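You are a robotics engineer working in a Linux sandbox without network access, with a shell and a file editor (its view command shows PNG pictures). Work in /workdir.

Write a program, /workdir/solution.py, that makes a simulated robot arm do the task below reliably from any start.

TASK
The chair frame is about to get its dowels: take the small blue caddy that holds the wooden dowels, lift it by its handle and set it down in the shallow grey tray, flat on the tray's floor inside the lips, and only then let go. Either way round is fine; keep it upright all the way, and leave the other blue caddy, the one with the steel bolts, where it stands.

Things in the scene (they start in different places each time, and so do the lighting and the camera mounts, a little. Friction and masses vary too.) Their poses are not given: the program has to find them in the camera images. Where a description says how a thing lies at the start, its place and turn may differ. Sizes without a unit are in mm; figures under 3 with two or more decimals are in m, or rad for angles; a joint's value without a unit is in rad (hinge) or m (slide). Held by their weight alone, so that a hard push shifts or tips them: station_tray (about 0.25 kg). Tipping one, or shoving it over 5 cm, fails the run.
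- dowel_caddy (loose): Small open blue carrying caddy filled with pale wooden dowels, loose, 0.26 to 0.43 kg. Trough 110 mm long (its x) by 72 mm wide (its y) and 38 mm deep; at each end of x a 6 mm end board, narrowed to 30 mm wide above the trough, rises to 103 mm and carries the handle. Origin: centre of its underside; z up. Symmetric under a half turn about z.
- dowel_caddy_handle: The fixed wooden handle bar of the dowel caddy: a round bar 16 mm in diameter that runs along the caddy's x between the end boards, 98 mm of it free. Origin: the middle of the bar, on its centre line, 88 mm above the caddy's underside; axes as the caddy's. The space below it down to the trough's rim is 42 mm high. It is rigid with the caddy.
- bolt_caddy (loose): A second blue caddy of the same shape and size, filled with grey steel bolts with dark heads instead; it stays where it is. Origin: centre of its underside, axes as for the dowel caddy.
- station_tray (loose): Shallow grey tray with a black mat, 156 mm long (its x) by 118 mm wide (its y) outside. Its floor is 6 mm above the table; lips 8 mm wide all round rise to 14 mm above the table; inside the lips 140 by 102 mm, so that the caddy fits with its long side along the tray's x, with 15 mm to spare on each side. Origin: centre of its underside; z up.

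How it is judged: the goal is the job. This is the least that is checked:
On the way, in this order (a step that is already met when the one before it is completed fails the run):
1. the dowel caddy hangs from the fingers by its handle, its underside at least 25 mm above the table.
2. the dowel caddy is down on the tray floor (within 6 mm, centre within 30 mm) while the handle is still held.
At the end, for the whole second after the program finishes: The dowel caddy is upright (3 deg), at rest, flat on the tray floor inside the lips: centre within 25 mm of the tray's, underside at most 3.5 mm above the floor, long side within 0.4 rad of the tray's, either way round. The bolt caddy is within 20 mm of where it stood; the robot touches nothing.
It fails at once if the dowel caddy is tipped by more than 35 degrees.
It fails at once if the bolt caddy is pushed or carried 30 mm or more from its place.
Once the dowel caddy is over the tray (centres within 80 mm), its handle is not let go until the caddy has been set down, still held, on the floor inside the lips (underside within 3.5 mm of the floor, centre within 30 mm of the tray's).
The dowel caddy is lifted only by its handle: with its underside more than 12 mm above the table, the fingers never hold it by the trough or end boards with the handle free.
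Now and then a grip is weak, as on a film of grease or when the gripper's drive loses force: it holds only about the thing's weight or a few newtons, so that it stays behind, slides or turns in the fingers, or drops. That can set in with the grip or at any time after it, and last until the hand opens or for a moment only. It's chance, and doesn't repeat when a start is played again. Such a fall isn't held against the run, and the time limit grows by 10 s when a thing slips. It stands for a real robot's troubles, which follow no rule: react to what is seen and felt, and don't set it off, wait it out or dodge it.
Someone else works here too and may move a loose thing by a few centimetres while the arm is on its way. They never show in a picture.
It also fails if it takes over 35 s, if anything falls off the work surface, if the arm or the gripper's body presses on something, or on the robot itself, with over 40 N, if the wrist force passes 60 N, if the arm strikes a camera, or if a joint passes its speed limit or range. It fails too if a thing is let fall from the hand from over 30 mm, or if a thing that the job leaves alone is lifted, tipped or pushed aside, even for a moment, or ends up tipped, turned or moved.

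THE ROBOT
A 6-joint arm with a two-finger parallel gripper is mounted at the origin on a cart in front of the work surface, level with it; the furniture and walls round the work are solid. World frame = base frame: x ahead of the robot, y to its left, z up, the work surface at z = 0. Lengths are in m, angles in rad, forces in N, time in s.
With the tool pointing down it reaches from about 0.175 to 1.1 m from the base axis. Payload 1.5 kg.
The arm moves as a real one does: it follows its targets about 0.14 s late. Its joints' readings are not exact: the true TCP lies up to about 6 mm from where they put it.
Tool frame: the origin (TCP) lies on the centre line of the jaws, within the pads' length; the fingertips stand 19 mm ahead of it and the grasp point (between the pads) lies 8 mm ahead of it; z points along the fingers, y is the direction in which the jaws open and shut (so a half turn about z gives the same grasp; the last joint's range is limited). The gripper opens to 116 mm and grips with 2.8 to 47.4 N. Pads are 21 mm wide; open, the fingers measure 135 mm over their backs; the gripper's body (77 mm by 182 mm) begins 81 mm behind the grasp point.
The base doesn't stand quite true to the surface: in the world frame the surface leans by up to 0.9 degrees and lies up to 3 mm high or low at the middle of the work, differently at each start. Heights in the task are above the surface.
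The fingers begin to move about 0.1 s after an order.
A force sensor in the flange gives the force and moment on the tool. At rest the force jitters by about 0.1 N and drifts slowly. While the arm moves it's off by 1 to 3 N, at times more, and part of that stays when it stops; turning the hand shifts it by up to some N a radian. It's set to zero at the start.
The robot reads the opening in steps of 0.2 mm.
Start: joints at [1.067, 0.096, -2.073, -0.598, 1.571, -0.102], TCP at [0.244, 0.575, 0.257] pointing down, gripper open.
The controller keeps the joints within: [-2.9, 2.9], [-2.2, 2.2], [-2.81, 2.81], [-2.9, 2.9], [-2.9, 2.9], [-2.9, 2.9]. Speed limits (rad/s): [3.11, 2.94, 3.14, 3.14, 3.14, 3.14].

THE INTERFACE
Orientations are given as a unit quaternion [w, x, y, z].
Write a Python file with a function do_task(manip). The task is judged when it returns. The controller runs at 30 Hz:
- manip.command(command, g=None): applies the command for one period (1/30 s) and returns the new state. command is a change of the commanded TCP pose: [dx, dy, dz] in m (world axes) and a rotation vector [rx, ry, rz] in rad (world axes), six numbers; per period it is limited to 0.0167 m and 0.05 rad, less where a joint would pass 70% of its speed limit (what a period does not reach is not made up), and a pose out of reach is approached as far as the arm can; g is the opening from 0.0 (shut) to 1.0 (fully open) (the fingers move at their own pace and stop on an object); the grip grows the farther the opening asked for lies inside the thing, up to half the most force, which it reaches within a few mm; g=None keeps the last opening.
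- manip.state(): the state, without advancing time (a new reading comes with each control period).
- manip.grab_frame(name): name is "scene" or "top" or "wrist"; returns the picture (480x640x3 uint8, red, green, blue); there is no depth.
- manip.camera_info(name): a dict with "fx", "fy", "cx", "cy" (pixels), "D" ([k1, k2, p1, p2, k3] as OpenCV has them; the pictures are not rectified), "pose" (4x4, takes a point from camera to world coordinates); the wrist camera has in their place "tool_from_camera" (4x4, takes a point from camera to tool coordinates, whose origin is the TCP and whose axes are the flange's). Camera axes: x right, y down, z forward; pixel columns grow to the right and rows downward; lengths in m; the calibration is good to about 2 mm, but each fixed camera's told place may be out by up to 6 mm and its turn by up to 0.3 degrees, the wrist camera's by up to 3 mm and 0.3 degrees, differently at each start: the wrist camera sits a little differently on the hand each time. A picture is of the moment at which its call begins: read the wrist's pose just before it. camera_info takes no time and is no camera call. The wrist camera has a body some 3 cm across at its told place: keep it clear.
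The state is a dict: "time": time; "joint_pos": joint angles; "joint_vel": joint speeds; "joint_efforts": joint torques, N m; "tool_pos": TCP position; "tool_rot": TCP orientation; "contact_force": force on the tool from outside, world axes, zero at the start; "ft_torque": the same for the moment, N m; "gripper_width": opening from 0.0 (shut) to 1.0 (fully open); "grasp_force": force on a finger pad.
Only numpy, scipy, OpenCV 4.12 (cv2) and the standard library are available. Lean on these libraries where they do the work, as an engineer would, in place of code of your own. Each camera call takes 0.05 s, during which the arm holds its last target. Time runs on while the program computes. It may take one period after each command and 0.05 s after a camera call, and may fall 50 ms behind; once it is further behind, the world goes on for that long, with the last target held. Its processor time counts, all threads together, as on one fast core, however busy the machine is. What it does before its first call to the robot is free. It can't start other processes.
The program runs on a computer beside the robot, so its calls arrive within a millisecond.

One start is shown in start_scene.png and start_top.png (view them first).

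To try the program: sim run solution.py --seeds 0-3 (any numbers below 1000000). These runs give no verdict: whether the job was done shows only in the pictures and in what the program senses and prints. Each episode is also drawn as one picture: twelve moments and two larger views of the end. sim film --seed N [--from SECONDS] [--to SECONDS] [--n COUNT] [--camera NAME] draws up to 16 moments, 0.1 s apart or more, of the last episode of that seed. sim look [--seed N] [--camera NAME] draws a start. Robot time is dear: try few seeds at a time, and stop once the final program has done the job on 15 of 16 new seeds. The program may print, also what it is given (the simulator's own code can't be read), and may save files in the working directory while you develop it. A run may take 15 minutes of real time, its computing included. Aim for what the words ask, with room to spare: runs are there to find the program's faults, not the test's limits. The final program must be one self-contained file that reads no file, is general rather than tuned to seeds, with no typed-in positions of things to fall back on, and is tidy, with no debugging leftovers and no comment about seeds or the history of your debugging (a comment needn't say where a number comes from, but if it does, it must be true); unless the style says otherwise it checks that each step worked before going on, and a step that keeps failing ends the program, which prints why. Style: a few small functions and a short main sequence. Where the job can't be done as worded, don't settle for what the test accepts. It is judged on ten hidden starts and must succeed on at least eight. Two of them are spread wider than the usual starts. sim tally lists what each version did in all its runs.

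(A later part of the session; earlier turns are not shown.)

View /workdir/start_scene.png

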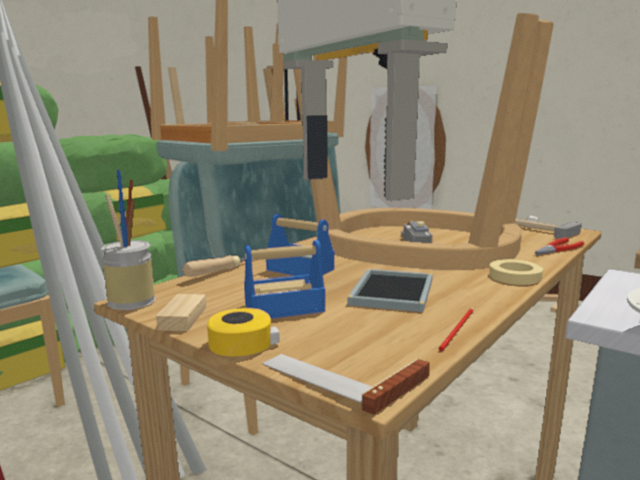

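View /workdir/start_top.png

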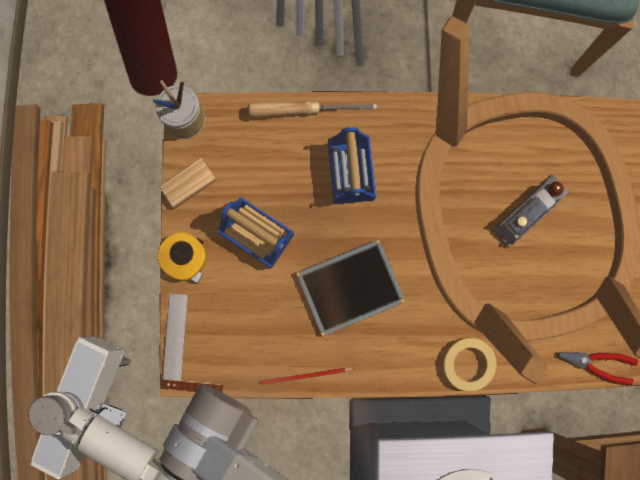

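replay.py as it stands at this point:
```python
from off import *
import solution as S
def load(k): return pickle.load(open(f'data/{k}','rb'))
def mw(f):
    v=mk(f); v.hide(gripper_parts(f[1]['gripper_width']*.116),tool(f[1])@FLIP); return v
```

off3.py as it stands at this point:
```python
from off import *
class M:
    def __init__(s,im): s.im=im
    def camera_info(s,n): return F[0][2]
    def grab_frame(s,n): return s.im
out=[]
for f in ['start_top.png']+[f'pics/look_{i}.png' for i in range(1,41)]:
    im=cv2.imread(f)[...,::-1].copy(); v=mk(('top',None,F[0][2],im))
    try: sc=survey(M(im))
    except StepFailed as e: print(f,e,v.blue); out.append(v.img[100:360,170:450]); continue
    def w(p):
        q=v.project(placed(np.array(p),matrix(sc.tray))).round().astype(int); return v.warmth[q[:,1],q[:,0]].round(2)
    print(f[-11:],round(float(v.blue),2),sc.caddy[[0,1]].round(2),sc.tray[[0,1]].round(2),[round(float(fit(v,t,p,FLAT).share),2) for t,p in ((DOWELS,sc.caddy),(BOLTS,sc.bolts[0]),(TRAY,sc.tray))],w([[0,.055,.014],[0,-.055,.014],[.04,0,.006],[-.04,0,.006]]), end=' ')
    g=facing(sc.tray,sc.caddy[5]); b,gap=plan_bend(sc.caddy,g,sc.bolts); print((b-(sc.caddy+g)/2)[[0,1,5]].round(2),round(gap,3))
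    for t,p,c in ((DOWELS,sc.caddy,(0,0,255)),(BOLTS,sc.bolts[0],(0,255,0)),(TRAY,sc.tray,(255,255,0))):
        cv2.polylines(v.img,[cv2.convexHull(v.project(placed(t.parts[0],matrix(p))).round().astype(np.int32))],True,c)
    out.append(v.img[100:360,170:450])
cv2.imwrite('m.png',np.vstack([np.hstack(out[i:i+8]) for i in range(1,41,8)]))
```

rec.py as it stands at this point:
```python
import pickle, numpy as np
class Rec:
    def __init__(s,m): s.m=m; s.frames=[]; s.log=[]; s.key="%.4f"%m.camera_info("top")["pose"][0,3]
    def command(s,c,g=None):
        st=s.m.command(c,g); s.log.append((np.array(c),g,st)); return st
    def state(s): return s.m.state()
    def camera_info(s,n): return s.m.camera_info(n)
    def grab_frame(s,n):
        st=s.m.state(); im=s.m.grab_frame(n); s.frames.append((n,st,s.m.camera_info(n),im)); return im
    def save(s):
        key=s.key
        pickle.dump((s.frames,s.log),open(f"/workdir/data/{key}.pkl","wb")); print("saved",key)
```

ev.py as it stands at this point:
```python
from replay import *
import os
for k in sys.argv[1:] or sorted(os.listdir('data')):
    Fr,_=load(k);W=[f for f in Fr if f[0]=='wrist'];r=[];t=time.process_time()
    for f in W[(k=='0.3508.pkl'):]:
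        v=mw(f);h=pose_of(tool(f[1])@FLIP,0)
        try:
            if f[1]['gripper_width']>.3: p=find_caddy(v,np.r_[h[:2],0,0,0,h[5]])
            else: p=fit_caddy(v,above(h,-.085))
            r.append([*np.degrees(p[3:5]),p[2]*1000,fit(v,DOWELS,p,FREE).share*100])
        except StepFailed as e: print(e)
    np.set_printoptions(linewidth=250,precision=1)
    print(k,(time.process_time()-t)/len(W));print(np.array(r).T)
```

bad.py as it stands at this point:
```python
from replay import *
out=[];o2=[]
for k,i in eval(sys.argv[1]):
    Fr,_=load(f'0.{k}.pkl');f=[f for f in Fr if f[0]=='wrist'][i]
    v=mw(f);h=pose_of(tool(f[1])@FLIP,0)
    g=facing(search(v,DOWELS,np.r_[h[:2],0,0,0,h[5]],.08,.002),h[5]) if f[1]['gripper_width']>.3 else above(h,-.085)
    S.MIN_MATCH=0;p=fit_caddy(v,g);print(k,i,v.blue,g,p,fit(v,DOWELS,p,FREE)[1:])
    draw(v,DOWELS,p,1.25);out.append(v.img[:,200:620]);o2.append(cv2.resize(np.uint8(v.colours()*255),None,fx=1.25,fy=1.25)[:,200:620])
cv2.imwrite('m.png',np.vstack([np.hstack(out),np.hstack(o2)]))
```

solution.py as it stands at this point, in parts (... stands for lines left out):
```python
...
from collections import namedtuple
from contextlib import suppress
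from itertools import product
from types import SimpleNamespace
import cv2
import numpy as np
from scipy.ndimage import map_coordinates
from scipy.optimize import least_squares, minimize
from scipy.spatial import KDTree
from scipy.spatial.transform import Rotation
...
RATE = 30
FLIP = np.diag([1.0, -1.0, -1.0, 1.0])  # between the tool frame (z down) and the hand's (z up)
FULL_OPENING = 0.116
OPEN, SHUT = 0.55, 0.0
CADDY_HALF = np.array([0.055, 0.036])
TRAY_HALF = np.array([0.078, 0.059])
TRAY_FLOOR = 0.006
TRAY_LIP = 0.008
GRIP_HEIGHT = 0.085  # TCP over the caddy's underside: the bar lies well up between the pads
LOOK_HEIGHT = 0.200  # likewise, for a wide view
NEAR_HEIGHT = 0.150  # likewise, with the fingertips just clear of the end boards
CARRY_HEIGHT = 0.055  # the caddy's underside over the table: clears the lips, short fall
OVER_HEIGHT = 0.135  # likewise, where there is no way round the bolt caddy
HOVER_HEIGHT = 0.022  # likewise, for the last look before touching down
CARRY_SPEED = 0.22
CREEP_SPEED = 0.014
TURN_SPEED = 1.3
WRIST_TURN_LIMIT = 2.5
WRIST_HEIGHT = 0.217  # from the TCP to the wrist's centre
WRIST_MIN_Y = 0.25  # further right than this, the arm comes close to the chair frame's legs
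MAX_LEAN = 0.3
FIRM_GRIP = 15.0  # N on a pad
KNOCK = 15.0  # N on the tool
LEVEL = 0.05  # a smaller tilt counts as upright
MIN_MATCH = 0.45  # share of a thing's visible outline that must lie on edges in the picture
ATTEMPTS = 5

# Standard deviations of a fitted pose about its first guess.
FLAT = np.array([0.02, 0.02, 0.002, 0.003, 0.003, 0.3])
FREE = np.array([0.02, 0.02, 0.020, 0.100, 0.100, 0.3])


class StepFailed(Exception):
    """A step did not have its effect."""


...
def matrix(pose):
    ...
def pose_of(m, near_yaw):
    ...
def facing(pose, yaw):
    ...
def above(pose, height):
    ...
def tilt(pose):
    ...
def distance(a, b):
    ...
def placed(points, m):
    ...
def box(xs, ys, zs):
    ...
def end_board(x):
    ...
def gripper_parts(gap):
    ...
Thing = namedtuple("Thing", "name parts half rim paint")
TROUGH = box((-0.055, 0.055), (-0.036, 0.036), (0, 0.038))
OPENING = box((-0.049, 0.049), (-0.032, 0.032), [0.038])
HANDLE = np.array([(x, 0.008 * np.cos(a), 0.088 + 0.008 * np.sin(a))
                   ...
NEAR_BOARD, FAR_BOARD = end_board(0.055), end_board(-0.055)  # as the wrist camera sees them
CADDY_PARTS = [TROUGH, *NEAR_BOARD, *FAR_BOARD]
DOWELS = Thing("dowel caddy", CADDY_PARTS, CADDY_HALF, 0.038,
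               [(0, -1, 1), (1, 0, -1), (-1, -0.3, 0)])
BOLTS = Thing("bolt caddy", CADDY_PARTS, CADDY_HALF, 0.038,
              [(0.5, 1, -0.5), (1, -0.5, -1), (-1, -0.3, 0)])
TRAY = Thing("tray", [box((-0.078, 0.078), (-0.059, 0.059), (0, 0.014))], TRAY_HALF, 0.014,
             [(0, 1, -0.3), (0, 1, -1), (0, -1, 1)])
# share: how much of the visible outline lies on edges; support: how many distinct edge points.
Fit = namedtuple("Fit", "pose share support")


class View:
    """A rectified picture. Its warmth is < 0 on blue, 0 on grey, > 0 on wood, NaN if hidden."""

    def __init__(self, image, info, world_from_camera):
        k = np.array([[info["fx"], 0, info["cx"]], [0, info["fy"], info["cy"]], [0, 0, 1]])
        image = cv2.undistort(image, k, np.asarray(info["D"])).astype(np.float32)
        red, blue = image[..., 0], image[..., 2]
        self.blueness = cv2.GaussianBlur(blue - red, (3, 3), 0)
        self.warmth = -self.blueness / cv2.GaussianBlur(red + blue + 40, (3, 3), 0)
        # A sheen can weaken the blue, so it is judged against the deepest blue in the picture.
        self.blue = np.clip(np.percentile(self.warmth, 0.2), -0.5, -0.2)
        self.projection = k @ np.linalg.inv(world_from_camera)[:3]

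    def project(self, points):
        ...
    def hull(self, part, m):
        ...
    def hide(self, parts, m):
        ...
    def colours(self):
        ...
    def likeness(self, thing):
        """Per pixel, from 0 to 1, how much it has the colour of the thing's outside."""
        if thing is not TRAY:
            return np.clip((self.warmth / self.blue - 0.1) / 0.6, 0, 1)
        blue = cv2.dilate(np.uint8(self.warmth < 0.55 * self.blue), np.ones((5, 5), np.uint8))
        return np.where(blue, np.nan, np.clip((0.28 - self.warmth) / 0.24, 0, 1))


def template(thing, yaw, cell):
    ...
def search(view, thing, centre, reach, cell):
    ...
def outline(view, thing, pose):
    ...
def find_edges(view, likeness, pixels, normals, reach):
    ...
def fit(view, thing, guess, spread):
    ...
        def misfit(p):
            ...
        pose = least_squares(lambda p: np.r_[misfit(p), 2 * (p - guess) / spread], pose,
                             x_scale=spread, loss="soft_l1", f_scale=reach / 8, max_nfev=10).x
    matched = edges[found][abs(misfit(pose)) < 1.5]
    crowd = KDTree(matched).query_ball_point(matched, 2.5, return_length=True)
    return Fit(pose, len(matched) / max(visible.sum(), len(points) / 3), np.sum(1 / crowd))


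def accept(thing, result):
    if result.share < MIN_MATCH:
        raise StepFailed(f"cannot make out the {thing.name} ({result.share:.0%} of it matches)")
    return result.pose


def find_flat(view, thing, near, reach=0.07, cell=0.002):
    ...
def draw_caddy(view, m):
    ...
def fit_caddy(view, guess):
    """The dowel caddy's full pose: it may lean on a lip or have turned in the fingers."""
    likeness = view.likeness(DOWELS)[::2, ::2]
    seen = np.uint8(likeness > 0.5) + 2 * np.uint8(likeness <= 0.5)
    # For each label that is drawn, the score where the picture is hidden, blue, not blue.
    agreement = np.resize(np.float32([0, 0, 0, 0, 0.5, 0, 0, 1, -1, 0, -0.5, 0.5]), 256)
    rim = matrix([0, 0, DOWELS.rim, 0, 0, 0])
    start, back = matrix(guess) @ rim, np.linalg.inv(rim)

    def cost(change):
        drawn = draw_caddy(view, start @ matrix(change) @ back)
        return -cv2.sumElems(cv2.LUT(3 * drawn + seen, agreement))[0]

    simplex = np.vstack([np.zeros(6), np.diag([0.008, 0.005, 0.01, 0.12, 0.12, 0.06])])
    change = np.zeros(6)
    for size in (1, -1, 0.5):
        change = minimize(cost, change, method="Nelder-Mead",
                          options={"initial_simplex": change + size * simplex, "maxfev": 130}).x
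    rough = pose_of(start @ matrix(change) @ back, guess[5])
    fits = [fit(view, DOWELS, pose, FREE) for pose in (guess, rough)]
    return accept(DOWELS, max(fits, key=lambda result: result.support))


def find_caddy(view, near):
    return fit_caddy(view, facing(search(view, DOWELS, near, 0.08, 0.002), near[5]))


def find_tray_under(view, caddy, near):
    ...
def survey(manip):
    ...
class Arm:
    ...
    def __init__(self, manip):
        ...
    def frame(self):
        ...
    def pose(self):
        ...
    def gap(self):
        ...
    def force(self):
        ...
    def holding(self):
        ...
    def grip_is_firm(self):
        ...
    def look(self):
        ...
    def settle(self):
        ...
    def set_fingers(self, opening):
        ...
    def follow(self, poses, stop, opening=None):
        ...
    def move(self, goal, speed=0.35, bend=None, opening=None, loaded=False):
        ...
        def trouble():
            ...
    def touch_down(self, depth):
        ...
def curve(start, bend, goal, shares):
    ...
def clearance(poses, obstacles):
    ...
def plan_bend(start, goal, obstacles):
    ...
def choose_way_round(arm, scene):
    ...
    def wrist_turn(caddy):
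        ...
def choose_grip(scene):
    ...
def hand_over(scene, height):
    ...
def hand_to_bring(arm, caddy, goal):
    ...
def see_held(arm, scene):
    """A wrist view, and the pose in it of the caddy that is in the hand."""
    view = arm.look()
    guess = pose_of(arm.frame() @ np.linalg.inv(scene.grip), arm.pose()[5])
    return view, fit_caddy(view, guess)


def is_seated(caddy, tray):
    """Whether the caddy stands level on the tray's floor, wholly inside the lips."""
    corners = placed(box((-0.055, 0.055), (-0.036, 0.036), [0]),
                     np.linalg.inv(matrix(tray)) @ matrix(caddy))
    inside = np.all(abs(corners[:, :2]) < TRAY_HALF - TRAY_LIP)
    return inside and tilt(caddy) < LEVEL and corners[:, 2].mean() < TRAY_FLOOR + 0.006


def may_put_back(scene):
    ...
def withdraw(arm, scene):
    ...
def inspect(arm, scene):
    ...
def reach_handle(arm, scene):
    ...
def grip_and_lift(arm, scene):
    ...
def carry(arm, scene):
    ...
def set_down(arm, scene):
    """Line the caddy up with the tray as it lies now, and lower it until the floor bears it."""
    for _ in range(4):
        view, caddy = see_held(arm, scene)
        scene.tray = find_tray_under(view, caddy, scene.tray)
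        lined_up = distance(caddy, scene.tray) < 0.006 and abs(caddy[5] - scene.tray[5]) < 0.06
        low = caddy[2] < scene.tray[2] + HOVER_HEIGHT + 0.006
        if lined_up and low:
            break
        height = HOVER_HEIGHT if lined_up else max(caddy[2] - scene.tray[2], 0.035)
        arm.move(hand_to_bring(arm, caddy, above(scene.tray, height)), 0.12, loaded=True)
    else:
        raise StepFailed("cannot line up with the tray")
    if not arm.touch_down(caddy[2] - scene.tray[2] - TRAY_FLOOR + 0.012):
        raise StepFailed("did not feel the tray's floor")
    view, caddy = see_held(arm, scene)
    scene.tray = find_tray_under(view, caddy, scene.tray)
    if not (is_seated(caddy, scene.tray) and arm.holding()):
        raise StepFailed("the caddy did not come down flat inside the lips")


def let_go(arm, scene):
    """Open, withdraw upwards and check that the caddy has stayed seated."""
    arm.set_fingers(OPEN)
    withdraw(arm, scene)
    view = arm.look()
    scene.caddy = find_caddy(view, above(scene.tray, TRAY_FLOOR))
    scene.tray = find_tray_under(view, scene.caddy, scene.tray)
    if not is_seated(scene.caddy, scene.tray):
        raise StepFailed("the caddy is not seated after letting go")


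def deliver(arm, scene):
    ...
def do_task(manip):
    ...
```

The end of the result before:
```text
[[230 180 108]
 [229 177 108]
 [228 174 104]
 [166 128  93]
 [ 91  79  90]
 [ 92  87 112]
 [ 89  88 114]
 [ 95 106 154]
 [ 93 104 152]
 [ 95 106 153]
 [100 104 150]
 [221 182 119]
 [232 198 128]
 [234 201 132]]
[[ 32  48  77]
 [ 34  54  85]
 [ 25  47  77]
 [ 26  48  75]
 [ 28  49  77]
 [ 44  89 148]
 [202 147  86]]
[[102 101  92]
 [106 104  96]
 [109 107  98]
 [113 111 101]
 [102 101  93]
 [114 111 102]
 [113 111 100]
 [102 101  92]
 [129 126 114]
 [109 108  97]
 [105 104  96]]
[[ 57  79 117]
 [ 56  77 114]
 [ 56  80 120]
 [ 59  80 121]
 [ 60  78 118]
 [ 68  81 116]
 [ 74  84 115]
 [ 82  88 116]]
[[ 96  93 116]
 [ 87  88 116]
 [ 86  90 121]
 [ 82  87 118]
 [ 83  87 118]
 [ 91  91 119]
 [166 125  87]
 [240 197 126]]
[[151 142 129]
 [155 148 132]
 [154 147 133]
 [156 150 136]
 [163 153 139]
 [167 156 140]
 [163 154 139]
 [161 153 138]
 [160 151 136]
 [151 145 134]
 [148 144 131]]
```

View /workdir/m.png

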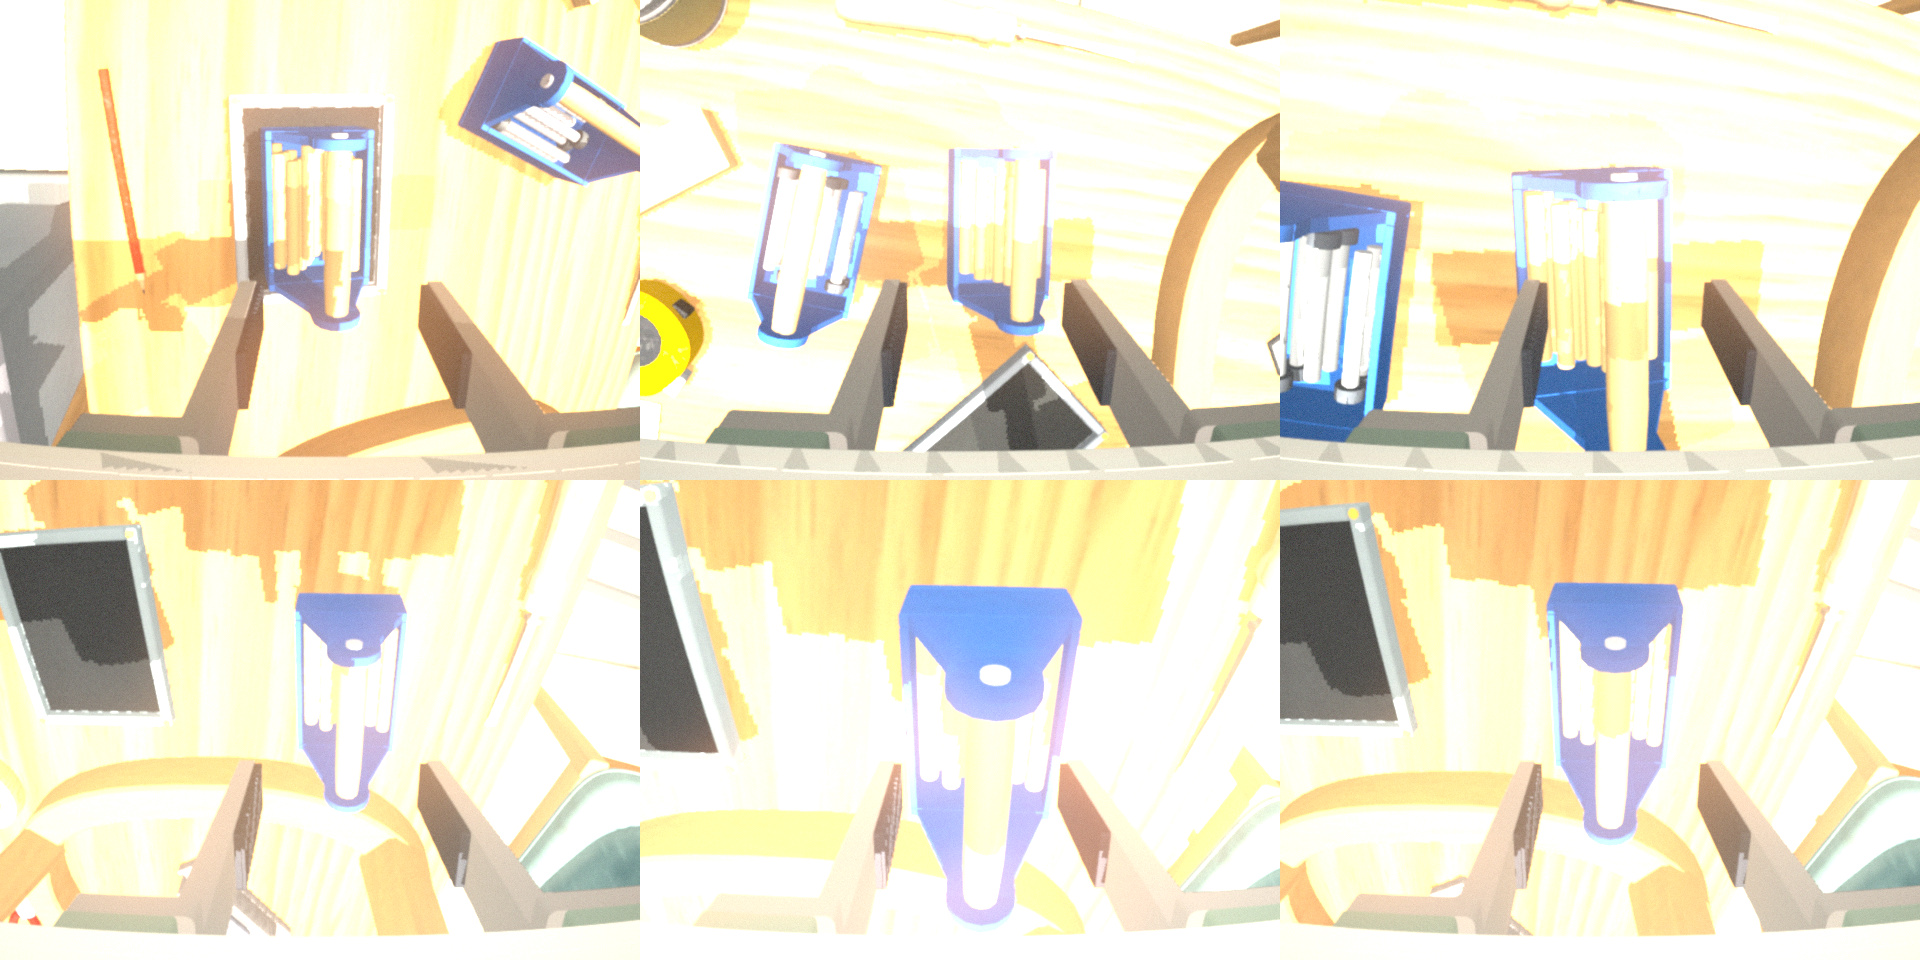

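```bash
cd /workdir; python3 - <<'E'
s=open('solution.py').read()
def rep(a,b):
    global s
    assert a in s,a
    s=s.replace(a,b)
rep('''class View:''','''def without_veil(image):
    """Take off the veil that a smudged lens lays over dark things, judged by the darkest red."""
    small = cv2.resize(image, None, fx=0.25, fy=0.25, interpolation=cv2.INTER_AREA)
    glow = cv2.GaussianBlur(small, (0, 0), 10) + 1
    darkest = cv2.GaussianBlur(cv2.erode(small[..., 0], np.ones((15, 15))), (0, 0), 3)
    strength = np.clip((darkest - 0.1 * np.median(small[..., 0])) / glow[..., 0], 0, 0.4)
    return np.maximum(image - cv2.resize(glow * strength[..., None], image.shape[1::-1]), 0)


class View:''')
rep('image = cv2.undistort(image, k, np.asarray(info["D"])).astype(np.float32)','image = without_veil(np.float32(cv2.undistort(image, k, np.asarray(info["D"]))))')
rep("# A sheen can weaken the blue, so it is judged","# Light and haze change the blue, so it is judged")
rep('''    fits = [fit(view, DOWELS, pose, FREE) for pose in (guess, rough)]
    return accept(DOWELS, max(fits, key=lambda result: result.support))
''','''    tilted, upright = (best(fit(view, DOWELS, pose, spread) for pose in poses)
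                       for poses, spread in (([guess, rough], FREE),
                                             ([above(guess, 0), above(rough, 0)], UPRIGHT)))
    return tilted if tilted.support > 1.06 * upright.support else upright
''')
rep('''def accept(''','''def best(fits):
    return max(fits, key=lambda result: result.support)


def accept(''')
rep('''    return fit_caddy(view, facing(search(view, DOWELS, near, 0.08, 0.002), near[5]))''','''    """The dowel caddy's pose, searched for more widely if it is not at the pose near."""
    result = fit_caddy(view, near)
    if result.share < 0.85:
        elsewhere = facing(search(view, DOWELS, near, 0.08, 0.002), near[5])
        result = best([result, fit_caddy(view, elsewhere)])
    return accept(DOWELS, result)''')
rep("return view, fit_caddy(view, guess)","return view, accept(DOWELS, fit_caddy(view, guess))")
rep("FREE = np.array","UPRIGHT = np.array([0.02, 0.02, 0.020, 0.003, 0.003, 0.3])\nFREE = np.array")
open('solution.py','w').write(s)
E
cat > ev.py <<'E'
from replay import *
import os
for k in sys.argv[1:] or sorted(os.listdir('data')):
    Fr,_=load(k);W=[f for f in Fr if f[0]=='wrist'][:16];r=[];t=time.process_time()
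    for f in W[(k=='0.3508.pkl'):]:
        v=mw(f);h=pose_of(tool(f[1])@FLIP,0)
        c=placed(np.array([0,0,-(h[2]-.085)]),matrix(h))
        try:
            if f[1]['gripper_width']>.3: p=find_caddy(v,np.r_[c[:2],0,0,0,h[5]])
            else: p=fit_caddy(v,above(h,-.085)).pose
            q=fit(v,DOWELS,p,FREE)
            r.append([np.degrees(tilt(p)),np.degrees(tilt(q.pose)),p[0]*1000,p[1]*1000,p[2]*1000,q.share*100])
        except StepFailed as e: print(e)
    np.set_printoptions(linewidth=250,precision=1)
    print(k,round((time.process_time()-t)/len(W),2));print(np.array(r).T)
E
sed -i 's/p=fit_caddy(v,g);/p=fit_caddy(v,g).pose;/' bad.py
export OMP_NUM_THREADS=1; (python3 ev.py >o2 & python3 off3.py | cut -c1-95 >o3; wait); cat o2 o3;python3 bad.py "[(3306,-1),(3269,0),(3269,3),(3354,0),(3354,2)]"
```

View /workdir/m.png

```text
0.3105.pkl 0.21
[[  0.2   0.8   0.7   0.8   0.8   0.6   0.7   1.3   0.9]
 [  1.1   1.3   1.1   1.2   1.2   1.    1.1   1.6   1.3]
 [595.5 595.9 595.9 597.5 597.4 435.8 438.9 440.7 440.7]
 [295.4 295.5 295.6 294.2 294.2 242.8 239.2 237.6 237.3]
 [  1.8   2.3   2.   58.2  58.1  57.3  22.3   6.9   6.1]
 [ 86.1  86.9  92.9 100.  100.   98.2  98.2  99.4  89.3]]
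0.3269.pkl 0.27
[[  0.6   0.7   0.2   0.3   0.5   0.5   3.8   3.8   0.    0.    0.7   0.1   0.4   0.7   0.2   0.2]
 [  1.2   0.8   0.3   1.3   0.9   0.9   3.8   0.1   0.    0.1   0.8   0.8   1.    0.7   0.7   0.9]
 [597.4 597.5 596.5 597.  596.8 596.6 598.  404.  398.8 400.6 404.5 404.6 404.9 405.3 403.6 403. ]
 [242.9 243.5 244.4 243.5 242.5 242.5 243.  209.5 202.5 201.2 201.9 200.9 201.3 201.  199.2 200.3]
 [ -0.8   0.8   0.1   0.   55.5  55.1  53.   48.6  48.2  21.1   4.7   2.6   3.6   3.5  -2.   54.2]
 [ 92.7  87.1  46.1  97.4  95.5  95.5  96.8  73.7  72.5  74.   84.5  87.6  97.8  86.   95.3  76.6]]
0.3306.pkl 0.24
[[  0.    0.1   1.9   0.9   0.7   1.7   1.9   0.2   0.2   0.1   2.4]
 [  0.1   0.2   2.2   2.    2.    1.8   2.    0.3   0.2   0.2   2.6]
 [586.9 586.8 586.4 586.3 586.1 586.7 398.3 405.9 406.3 405.8 408. ]
 [225.2 225.6 225.8 226.9 226.9 226.7 268.9 274.2 274.2 273.5 273.2]
 [ -0.4   0.8  -0.9  55.7  56.   55.1  54.5  54.2  23.5   6.9   3.3]
 [ 87.4  85.3  92.6  89.6  89.6  89.6  93.7  91.9  94.8  95.4  79. ]]
0.3346.pkl 0.28
[[  0.1   0.2   0.2   0.1   0.1   0.1   0.    0.1   0.2   0. ]
 [  0.4   0.3   0.3   0.2   0.2   0.1   0.1   0.2   0.3   0.2]
 [530.  529.8 529.8 530.4 530.3 390.6 398.6 400.4 401.8 401.6]
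 [325.8 325.9 326.2 326.8 326.7 178.9 180.9 181.9 182.9 183.1]
 [ -0.4   0.1   1.6  56.8  56.7  55.5  55.3  25.6  10.    9.1]
 [ 83.   80.   86.  100.  100.  100.  100.  100.  101.1  87.4]]
0.3354.pkl 0.21
[[  0.1   0.2   0.6   0.2   0.2   0.6   0.2   0.2   0.6   0.2   0.2   0.6   0.2   0.2   0.6]
 [  0.4   0.4   0.7   0.3   0.4   0.7   0.3   0.4   0.6   0.3   0.4   0.6   0.4   0.4   0.6]
 [619.7 619.5 619.4 619.6 619.5 619.3 619.6 619.5 619.3 619.6 619.5 619.4 619.6 619.5 619.4]
 [187.4 187.5 187.7 187.4 187.5 187.8 187.3 187.5 187.8 187.3 187.5 187.8 187.4 187.5 187.8]
 [  0.6   0.8   0.4   0.4   0.8   0.7   0.3   0.7   0.7   0.3   0.8   0.7   0.4   0.7   0.7]
 [ 86.5  85.4  85.   85.7  85.2  85.5  85.1  84.8  85.5  85.1  84.8  84.7  86.9  84.8  85.1]]
0.3429.pkl 0.22
[[  0.1   0.3   0.4   0.6   0.6   0.7   0.5   0.6   0.3   0.3]
 [  0.8   1.    0.5   0.7   0.7   0.8   0.6   0.7   0.7   0.8]
 [617.3 617.2 617.5 616.9 616.8 427.4 433.7 438.9 440.1 439.6]
 [193.4 194.  194.6 195.9 195.9 182.3 178.8 178.3 180.  179.3]
 [  3.2   4.5   5.6  59.1  58.9  60.2  59.3  26.3  11.5   9.3]
 [ 97.2  85.3  89.9  90.3  89.8  89.8  89.8  89.8  98.5  96.3]]
0.3483.pkl 0.25
[[  0.1   0.4   0.4   0.6   0.6   1.7   0.1   0.8   0.5]
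 [  0.5   0.6   0.7   0.8   0.8   2.    0.5   1.1   1.1]
 [613.3 613.3 613.3 613.2 613.1 426.3 424.6 428.7 429.1]
 [177.4 178.  178.1 178.8 178.8 313.1 315.6 318.1 318.1]
 [ -1.7   0.2   0.8  54.4  54.3  52.4  22.4   7.3   7.5]
 [ 95.2  86.1  94.3  98.1  98.1  95.6  96.8  96.8  87.7]]
0.3508.pkl 0.19
[[  0.2   0.4   0.2   0.1   0.1   0.3   0.2   0.1   0.3   0.4]
 [  0.5   0.4   0.3   0.2   0.2   0.3   0.2   0.2   0.4   0.7]
 [631.6 631.9 632.  634.4 634.2 439.4 438.6 439.3 439.3 438.9]
 [307.5 307.7 307.7 307.2 307.8 316.4 316.5 316.8 316.9 316.8]
 [  6.    5.    6.8   7.3  57.6  58.1  33.3  13.4  13.   12.6]
 [ 89.9  86.7  98.   99.4  96.   99.4 100.   99.4  98.   89.5]]
0.3559.pkl 0.22
[[  0.1   0.4   0.4   0.3   0.3   0.3   0.3   0.4   0.5   0.2]
 [  0.6   0.7   0.5   0.6   0.6   0.6   0.6   0.6   0.7   0.5]
 [611.4 611.8 611.7 611.8 611.7 414.1 411.8 412.6 412.9 412.9]
 [313.8 314.3 314.5 315.5 315.5 277.7 270.7 270.7 273.6 273.1]
 [ -2.2  -1.7  -1.5  54.3  54.2  54.2  53.7  17.4   4.4   4.1]
 [ 88.7  88.5  93.4  97.6  97.6  97.6  97.6  97.6  97.6  89.8]]
0.3614.pkl 0.23
[[  0.3   0.4   0.4   0.5   0.5   0.3   0.3   0.3   0.2   0.1]
 [  0.5   0.4   0.5   0.8   0.8   0.7   0.7   0.6   0.3   0.1]
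 [661.2 660.9 660.9 660.9 660.7 399.9 407.  408.7 410.2 410.1]
 [256.8 256.9 257.1 257.4 257.4 278.9 283.2 281.3 282.4 282.4]
 [ -2.4  -1.6  -0.8  54.5  54.4 113.5 113.5  23.3   7.    6.1]
 [ 86.2  87.1  94.   97.6  97.6  98.2  98.2  99.4  98.8  89.8]]
art_top.png -0.41 [0.53 0.39] [0.44 0.22] [1.0, 1.0, 0.9] [-0.03 -0.05  0.01  0.15] [0. 0. 0.] 
/look_1.png -0.39 [0.66 0.32] [0.45 0.31] [1.0, 1.0, 0.9] [-0.03 -0.03 -0.01 -0.02] [0.   0.08 
/look_2.png -0.37 [0.54 0.32] [0.39 0.21] [0.91, 0.99, 0.9] [-0.04 -0.04 -0.02 -0.03] [0. 0. 0.
/look_3.png -0.43 [0.58 0.37] [0.44 0.2 ] [0.98, 0.9, 0.9] [-0.04 -0.03 -0.07 -0.07] [-0.04  0.
/look_4.png -0.45 [0.6  0.37] [0.44 0.36] [0.98, 0.99, 0.9] [-0.04 -0.05 -0.05 -0.06] [0.   0.0
/look_5.png -0.45 [0.5 0.2] [0.38 0.36] [0.98, 0.91, 0.9] [-0.02 -0.02 -0.02 -0.03] [0. 0. 0.] 
/look_6.png -0.36 [0.63 0.22] [0.42 0.25] [0.75, 0.89, 0.9] [-0.08 -0.08 -0.    0.  ] [0. 0. 0.
/look_7.png -0.42 [0.64 0.37] [0.47 0.33] [0.98, 1.0, 0.9] [-0.04 -0.04 -0.01 -0.02] [0.   0.04
/look_8.png -0.4 [0.57 0.21] [0.43 0.31] [0.97, 0.91, 0.9] [ 0.   -0.   -0.03 -0.05] [0. 0. 0.]
/look_9.png -0.42 [0.58 0.23] [0.42 0.19] [0.91, 0.94, 0.9] [-0.05 -0.05 -0.04 -0.06] [0. 0. 0.
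look_10.png -0.42 [0.58 0.34] [0.4  0.27] [0.94, 0.87, 0.9] [-0.03 -0.03 -0.02 -0.01] [0. 0. 0.
look_11.png -0.39 [0.63 0.19] [0.4  0.24] [1.0, 1.0, 0.9] [-0.07 -0.07 -0.04 -0.04] [ 0.   -0.0
look_12.png -0.41 [0.61 0.3 ] [0.39 0.28] [0.95, 0.88, 0.91] [-0.02 -0.03 -0.03 -0.04] [0.   0.
look_13.png -0.41 [0.59 0.34] [0.41 0.29] [0.98, 0.99, 0.9] [-0.07 -0.06 -0.01 -0.04] [0.   0.1
look_14.png -0.43 [0.55 0.27] [0.39 0.34] [0.98, 0.98, 0.9] [-0.03 -0.03 -0.03 -0.01] [0. 0. 0.
look_15.png -0.43 [0.61 0.28] [0.39 0.2 ] [0.98, 0.94, 0.9] [-0.08 -0.09  0.03  0.03] [0. 0. 0.
look_16.png -0.43 [0.63 0.33] [0.4 0.3] [0.95, 0.89, 0.9] [-0.03 -0.04 -0.06 -0.06] [0. 0. 0.] 
look_17.png -0.31 [0.64 0.21] [0.46 0.19] [0.97, 1.0, 0.9] [-0.02 -0.03  0.02  0.04] [0. 0. 0.]
look_18.png -0.38 [0.59 0.21] [0.39 0.31] [0.95, 0.9, 0.9] [-0.04 -0.01  0.    0.02] [-0.04 -0.
look_19.png -0.39 [0.62 0.19] [0.38 0.34] [0.88, 0.96, 0.9] [-0.04 -0.04 -0.01 -0.01] [-0.04 -0
look_20.png -0.4 [0.54 0.25] [0.39 0.37] [0.96, 0.95, 0.9] [-0.06 -0.03 -0.02 -0.03] [0. 0. 0.]
look_21.png -0.43 [0.6  0.27] [0.39 0.21] [0.94, 0.89, 0.93] [-0.04 -0.06 -0.06 -0.01] [0. 0. 0
look_22.png -0.42 [0.65 0.27] [0.4  0.29] [0.99, 0.96, 0.9] [-0.03 -0.04 -0.05 -0.04] [-0.16 -0
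look_23.png -0.37 [0.53 0.43] [0.45 0.26] [0.97, 0.93, 0.9] [-0.01 -0.01  0.01  0.  ] [0. 0. 0.
look_24.png -0.42 [0.53 0.31] [0.42 0.22] [0.99, 0.98, 0.9] [-0.03 -0.04 -0.02 -0.04] [0.   0.0
look_25.png -0.33 [0.65 0.36] [0.4 0.3] [0.95, 0.94, 0.9] [-0.03 -0.05  0.04  0.03] [0. 0. 0.] 
look_26.png -0.4 [0.62 0.21] [0.44 0.31] [0.95, 0.95, 0.9] [-0.07 -0.07 -0.03  0.  ] [0. 0. 0.]
look_27.png -0.4 [0.63 0.38] [0.48 0.32] [0.97, 0.95, 0.9] [-0.02 -0.04 -0.05 -0.06] [0. 0. 0.]
look_28.png -0.41 [0.54 0.39] [0.38 0.24] [0.98, 1.0, 0.9] [-0.07 -0.08 -0.07 -0.07] [0. 0. 0.]
look_29.png -0.42 [0.47 0.36] [0.4 0.2] [0.97, 0.98, 0.9] [-0.01 -0.02 -0.02 -0.02] [0. 0. 0.] 
look_30.png -0.36 [0.66 0.19] [0.48 0.26] [0.96, 0.92, 0.9] [-0.06 -0.06 -0.03  0.01] [-0.08 -0
look_31.png -0.4 [0.58 0.31] [0.42 0.23] [0.97, 0.94, 0.9] [-0.02 -0.02 -0.04 -0.05] [-0.04  0.
look_32.png -0.43 [0.55 0.23] [0.4  0.37] [0.96, 0.94, 0.9] [-0.05 -0.07 -0.05 -0.06] [0. 0. 0.
look_33.png -0.44 [0.57 0.32] [0.4  0.29] [0.96, 0.99, 0.9] [-0.06 -0.07 -0.06 -0.06] [0. 0. 0.
look_34.png -0.35 [0.61 0.22] [0.47 0.34] [0.88, 0.88, 0.9] [-0.06 -0.06 -0.    0.01] [0. 0. 0.
look_35.png -0.32 [0.62 0.22] [0.43 0.33] [0.99, 0.88, 0.9] [-0.06 -0.07  0.03  0.03] [0. 0. 0.
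look_36.png -0.41 [0.52 0.33] [0.39 0.18] [0.98, 0.95, 0.9] [-0.04 -0.05 -0.01 -0.  ] [-0.04  0
look_37.png -0.41 [0.55 0.34] [0.42 0.22] [1.0, 0.9, 0.9] [-0.02 -0.02 -0.04 -0.03] [-0.04  0.0
look_38.png -0.43 [0.64 0.18] [0.4  0.23] [0.97, 0.95, 0.9] [-0.08 -0.08 -0.    0.01] [-0.08 -0
look_39.png -0.44 [0.57 0.18] [0.42 0.25] [0.97, 0.97, 0.9] [-0.04 -0.04 -0.04  0.01] [ 0.   -0
look_40.png -0.41 [0.55 0.24] [0.4  0.23] [0.99, 0.78, 0.9] [-0.09 -0.08 -0.01 -0.  ] [0. 0. 0.
3306 -1 -0.49418437 [0.4055 0.2729 0.     0.     0.     1.6755] [ 0.408   0.2732  0.0034 -0.0429 -0.002   1.6351] (np.float64(0.7852760736196319), np.float64(123.0))
3269 0 -0.5 [0.5971 0.2442 0.     0.     0.     0.2094] [ 0.5976  0.2429 -0.0007 -0.0011 -0.0123  0.1544] (np.float64(0.927461139896373), np.float64(135.33333333333334))
3269 3 -0.5 [0.5967 0.243  0.     0.     0.     0.2094] [ 0.5969  0.2436  0.0004  0.0017 -0.0053  0.1548] (np.float64(0.9741935483870968), np.float64(139.0))
3354 0 -0.4984504 [0.6197 0.1938 0.     0.     0.     1.6755] [ 0.6197  0.1874  0.0006 -0.     -0.0023  1.7163] (np.float64(0.8707865168539326), np.float64(147.0))
3354 2 -0.48909205 [0.6188 0.1956 0.     0.     0.     1.6755] [ 0.6194  0.1877  0.0003 -0.0019 -0.0102  1.7186] (np.float64(0.8497854077253219), np.float64(185.66666666666663))
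```

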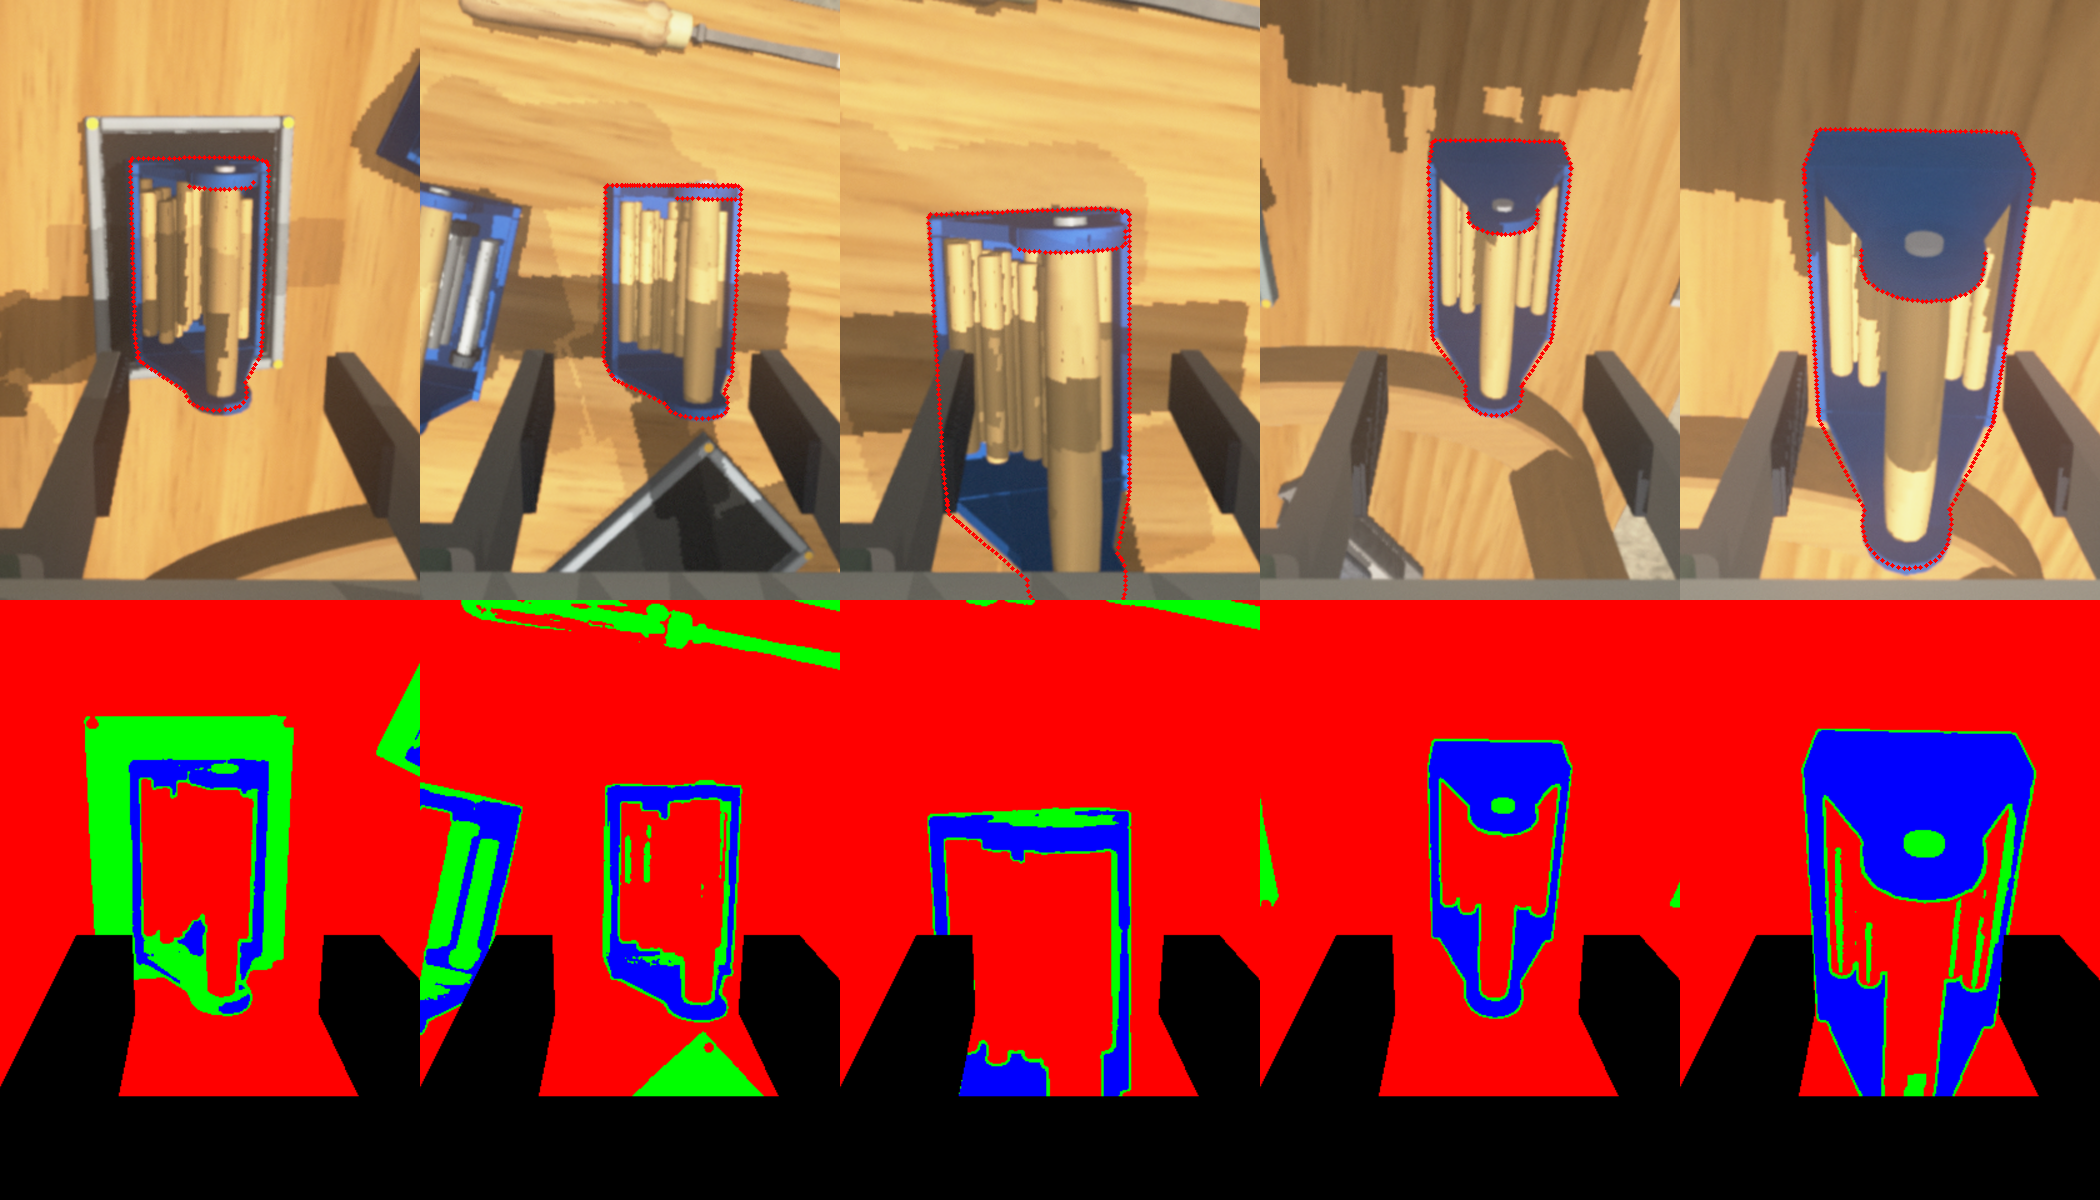

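```bash
cd /workdir; python3 - <<'E'
s=open('solution.py').read()
def rep(a,b):
    global s
    assert a in s,a
    s=s.replace(a,b)
rep("(self.warmth / self.blue - 0.1) / 0.6","(self.warmth / self.blue - 0.1) / 0.45")
rep("if result.share < 0.85:","if result.share < GOOD_MATCH:")
rep("ATTEMPTS = 5","GOOD_MATCH = 0.85\nATTEMPTS = 5")
rep('''    return view, accept(DOWELS, fit_caddy(view, guess))''','''    result = fit_caddy(view, guess)
    if result.share < GOOD_MATCH:  # it may have slid towards the fingertips
        result = best([result, fit_caddy(view, guess - [0, 0, 0.018, 0, 0, 0])])
    return view, accept(DOWELS, result)''')
rep("def is_seated(caddy, tray):","def is_seated(caddy, tray, max_tilt):")
rep("tilt(caddy) < LEVEL and corners","tilt(caddy) < max_tilt and corners")
rep("is_seated(caddy, scene.tray) and","is_seated(caddy, scene.tray, LEVEL) and")
rep("    if not is_seated(scene.caddy, scene.tray):","    if not is_seated(scene.caddy, scene.tray, 2 * LEVEL):  # the view from afar is coarser")
open('solution.py','w').write(s)
E
cat > slid.py <<'E'
from replay import *
import os
rng=np.random.default_rng(0);bad=0;n=0
for k in sorted(os.listdir('data')):
    Fr,_=load(k);W=[f for f in Fr if f[0]=='wrist' and f[1]['gripper_width']<.3][:5:2]
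    for f in W:
        v=mw(f);h=pose_of(tool(f[1])@FLIP,0);p=fit_caddy(v,above(h,-.085)).pose
        for dz in(.012,.022):
            bar=matrix([0,0,.088,0,0,0]);g=pose_of(matrix(p)@bar@matrix([0,0,dz,*rng.uniform(-.1,.1,2),0])@np.linalg.inv(bar),p[5])
            r=fit_caddy(v,g)
            if r.share<GOOD_MATCH: r=best([r,fit_caddy(v,g-[0,0,.018,0,0,0])])
            e=r.pose-p;n+=1
            if abs(e[:3]).max()>.005 or tilt(e)>.04: bad+=1;print(k,dz,e,r.share)
print(bad,n)
E
export OMP_NUM_THREADS=1; (python3 ev.py 0.3269.pkl 0.3306.pkl 0.3429.pkl 0.3483.pkl 0.3105.pkl >o2 & python3 slid.py >o3; wait); cat o2 o3
cat > inj.py <<'E'
import sys; sys.path.insert(0,"/workdir")
import numpy as np, dev, solution as S
from rec import Rec
exec(open('/workdir/inj_cfg.txt').read())
class Inj(Rec):
    tray=None; left=0; done=False
    def command(s,c,g=None):
        st=s.m.state()
        if not s.done and st['grasp_force']>15 and np.hypot(*(st['tool_pos'][:2]-Inj.tray[:2]))<DIST and st['tool_pos'][2]<ZMAX:
            s.done=True; s.left=9; print('INJECT drop at',round(st['time'],1))
        if s.left:
            s.left-=1; g=0.19 if s.left>3 else 0.0
        return super().command(c,g)
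def do_task(m):
    f=getattr(S,'orig_survey',None) or S.survey; S.orig_survey=f
    def sv(m):
        r=f(m); Inj.tray=r.tray.copy(); r.tray+=np.array(OFF); return r
    S._survey=sv
    dev.do_task(m,Inj)
E
echo "DIST=0.075;ZMAX=1;OFF=[0,0,0,0,0,0]" > inj_cfg.txt; sim run inj.py --seeds 103-104
```

```text
0.3269.pkl 0.27
[[  0.7   0.6   0.4   0.4   0.5   0.5   3.8   0.9   0.    0.    0.7   1.1   1.    0.7   0.2   0.4]
 [  1.2   0.8   0.5   1.4   0.9   0.9   3.9   3.9   0.1   0.    1.    1.1   1.    1.    0.8   1. ]
 [597.5 597.4 597.  597.  596.9 596.7 598.1 403.6 399.  400.6 404.8 405.9 405.6 405.5 403.9 404.5]
 [243.  243.6 243.9 243.5 242.6 242.5 243.1 210.2 202.6 201.2 202.  201.  200.9 201.3 199.5 201.2]
 [ -0.5   1.    1.    0.2  55.5  55.3  53.   50.3  49.1  22.    5.5   3.8   3.4   4.2  -0.9  59.8]
 [ 94.3  88.   60.6  96.8  96.1  97.4  97.4  95.5  74.6  76.1  76.7  95.6  97.8  91.4  90.7  94.6]]
0.3306.pkl 0.25
[[  0.    0.    1.9   0.9   0.9   1.8   1.9   0.2   0.1   0.1   0.4]
 [  0.    0.1   2.2   1.9   1.9   1.8   2.    0.3   0.2   0.2   1.5]
 [586.9 586.9 586.5 586.3 586.2 586.7 398.3 405.9 406.2 405.8 406.7]
 [225.2 225.6 225.9 226.9 226.9 226.7 268.9 274.2 274.2 273.6 273.2]
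 [ -0.2   1.   -0.7  55.7  55.6  55.   54.4  54.4  23.7   7.1   4.4]
 [ 89.4  85.3  92.   93.1  90.2  92.5  94.3  93.6  94.3  95.3  81.4]]
0.3429.pkl 0.24
[[  0.2   1.6   0.4   0.6   0.6   0.8   0.5   0.6   0.3   0.2]
 [  0.8   1.    0.5   0.7   0.7   0.8   0.6   0.7   0.7   0.9]
 [617.3 619.3 617.5 616.9 616.8 427.4 433.7 438.9 440.1 439.6]
 [193.5 194.7 194.7 195.9 195.9 182.3 178.8 178.3 180.  179.3]
 [  3.6   5.4   5.8  59.1  59.   60.3  59.3  26.4  11.5   9.5]
 [ 97.9  85.3  89.9  90.9  90.9  89.8  89.2  89.8  98.5  96.3]]
0.3483.pkl 0.24
[[  0.1   0.4   0.4   0.6   0.5   1.7   0.1   0.8   0.5]
 [  0.5   0.7   0.8   0.9   0.8   2.    0.5   1.1   1.1]
 [613.3 613.4 613.3 613.3 613.2 426.3 424.6 428.7 429.1]
 [177.4 178.1 178.1 178.8 178.8 313.1 315.6 318.1 318.1]
 [ -1.6   0.4   0.9  54.5  54.5  52.5  22.4   7.5   7.7]
 [ 93.6  86.7  94.3  98.1  98.1  96.2  94.9  96.8  88.4]]
0.3105.pkl 0.21
[[  0.2   0.8   0.7   0.8   0.7   0.6   0.8   1.2   0.9]
 [  1.2   1.3   1.1   1.1   1.1   1.    1.1   1.6   1.4]
 [595.6 595.9 595.9 597.5 597.4 435.8 438.9 440.7 440.6]
 [295.5 295.5 295.6 294.2 294.2 242.8 239.2 237.6 237.3]
 [  1.8   2.3   2.1  58.2  58.1  57.3  22.4   7.1   6.6]
 [ 87.3  86.9  92.9 100.  100.   98.2  98.8  99.4  89.3]]
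0.3269.pkl 0.022 [ 0.0052 -0.0043 -0.0011 -0.0028 -0.0648  0.0135] 0.8954248366013072
1 54
seed 103: ran (24.55 s, 4.9 s of it while the program computed)
  peaks (forces smoothed over 0.04 s; joint_speed as a share of its limit): {'wrist_N': 12.34, 'joint_speed': 0.31}; upsets: ['dowel_caddy was moved 18 mm at 2.1 s']
  printed:
    survey [594.4 274.6  -0.2  -0.   -0.    9.3] [399.  213.   -0.1   0.   -0.  -39.2]
    3.5 inspect c [597.6 242.9  -0.7  -0.   -0.7   8.9] t [399.  213.   -0.7 -39.2] F [-1.4 -1.2  0.3] 0
    5.8 reach_handle c [597.1 243.9   1.4   0.   -0.4   8.9] t [399.  213.   -0.7 -39.2] F [-1.5 -1.4  0.2] 0
    7.6 grip_and_lift c [597.1 243.9   1.4   0.   -0.4   8.9] t [399.  213.   -0.7 -39.2] F [-0.8 -1.4 -4. ] 24
       bend [0. 0. 0. 0. 0. 0.] 0.045 bolts [array([570.6, 388.1,  -4.2]), array([573. , 375.2,  -4.3])]
    INJECT drop at 8.9
    At 9.6 s: the handle slipped out of the fingers.
    11.3 inspect c [416.3 197.6   9.4   0.2  -5.7 -29. ] t [399.  213.   -0.7 -39.2] F [-2.6 -1.2  0.4] 0
    13.6 reach_handle c [411.6 201.   10.8   0.1  -2.1 -30.8] t [399.  213.   -0.7 -39.2] F [-2.8 -1.4  0.5] 0
    15.4 grip_and_lift c [411.6 201.   10.8   0.1  -2.1 -30.8] t [399.  213.   -0.7 -39.2] F [-2.9 -1.5 -3.9] 24
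       bend [0. 0. 0. 0. 0. 0.] 0.101 bolts [array([570.6, 388.1,  -4.2]), array([573. , 375.2,  -4.3]), array([574.4, 378.3,  -4.3])]
       seated True caddy in tray [ 1.9  1.3  8.2  0.1  0.  -0.1]
    21.0 set_down c [411.6 201.   10.8   0.1  -2.1 -30.8] t [400.5 201.8  -2.  -39.2] F [-5.7 -2.  12.7] 24
       seated True caddy in tray [ 2.4  0.9  5.8  0.5 -0.   0.1]
    23.2 let_go c [402.6 201.1   3.8   0.5  -0.  -39.3] t [400.3 201.9  -2.  -39.3] F [-2.7 -1.2 -0.2] 0
    Done: the dowel caddy stands in the tray.
    gaps near/far leg/pens [ 38. 109. 142.] max q6 1.21
    saved 0.3269
seed 104: ran (24.28 s, 4.88 s of it while the program computed)
  peaks (forces smoothed over 0.04 s; joint_speed as a share of its limit): {'wrist_N': 11.19, 'joint_speed': 0.27}
  printed:
    survey [608.5 191.2  -0.2   0.   -0.  -82. ] [408.8 187.   -0.1   0.    0.  -81.2]
    3.5 inspect c [619.7 187.5   0.7  -0.   -0.1  98.4] t [408.8 187.    0.7 -81.2] F [-0.1  0.9 -0. ] 0
    5.8 reach_handle c [619.3 187.8   0.7  -0.1  -0.6  98.4] t [408.8 187.    0.7 -81.2] F [-0.   0.5  0.3] 0
    7.6 grip_and_lift c [619.3 187.8   0.7  -0.1  -0.6  98.4] t [408.8 187.    0.7 -81.2] F [ 0.1  0.2 -4.2] 24
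       bend [0. 0. 0. 0. 0. 0.] 0.084 bolts [array([618.9, 376.6,   4.1])]
    INJECT drop at 8.9
    At 9.5 s: the handle slipped out of the fingers.
    11.2 inspect c [420.  184.6   8.2  -0.   -0.2  89.4] t [408.8 187.    0.7  98.8] F [-0.1  0.5  0.2] 0
    13.5 reach_handle c [419.5 184.7   7.8  -0.1  -0.5  89.5] t [408.8 187.    0.7  98.8] F [-0.   0.5 -0.3] 0
    15.4 grip_and_lift c [419.5 184.7   7.8  -0.1  -0.5  89.5] t [408.8 187.    0.7  98.8] F [-0.2  0.6 -4.2] 24
       bend [0. 0. 0. 0. 0. 0.] 0.118 bolts [array([618.9, 376.6,   4.1])]
       seated True caddy in tray [-0.4 -2.5  7.3 -0.1  0.2  0. ]
    20.7 set_down c [419.5 184.7   7.8  -0.1  -0.5  89.5] t [419.2 184.8   2.1  98.8] F [-2.8 -0.3 11.2] 24
       seated True caddy in tray [-0.4 -2.4  6.5 -0.  -0.2 -0.2]
    22.9 let_go c [421.8 184.6   8.4  -0.   -0.2  98.6] t [419.4 184.6   1.9  98.7] F [-0.   0.1 -0.3] 0
    Done: the dowel caddy stands in the tray.
    gaps near/far leg/pens [ 35. 103. 158.] max q6 1.42
    saved 0.3354
seed 103 drawn, picture: /workdir/pics/film_15_103.png
seed 104 drawn, picture: /workdir/pics/film_15_104.png
2 run
```

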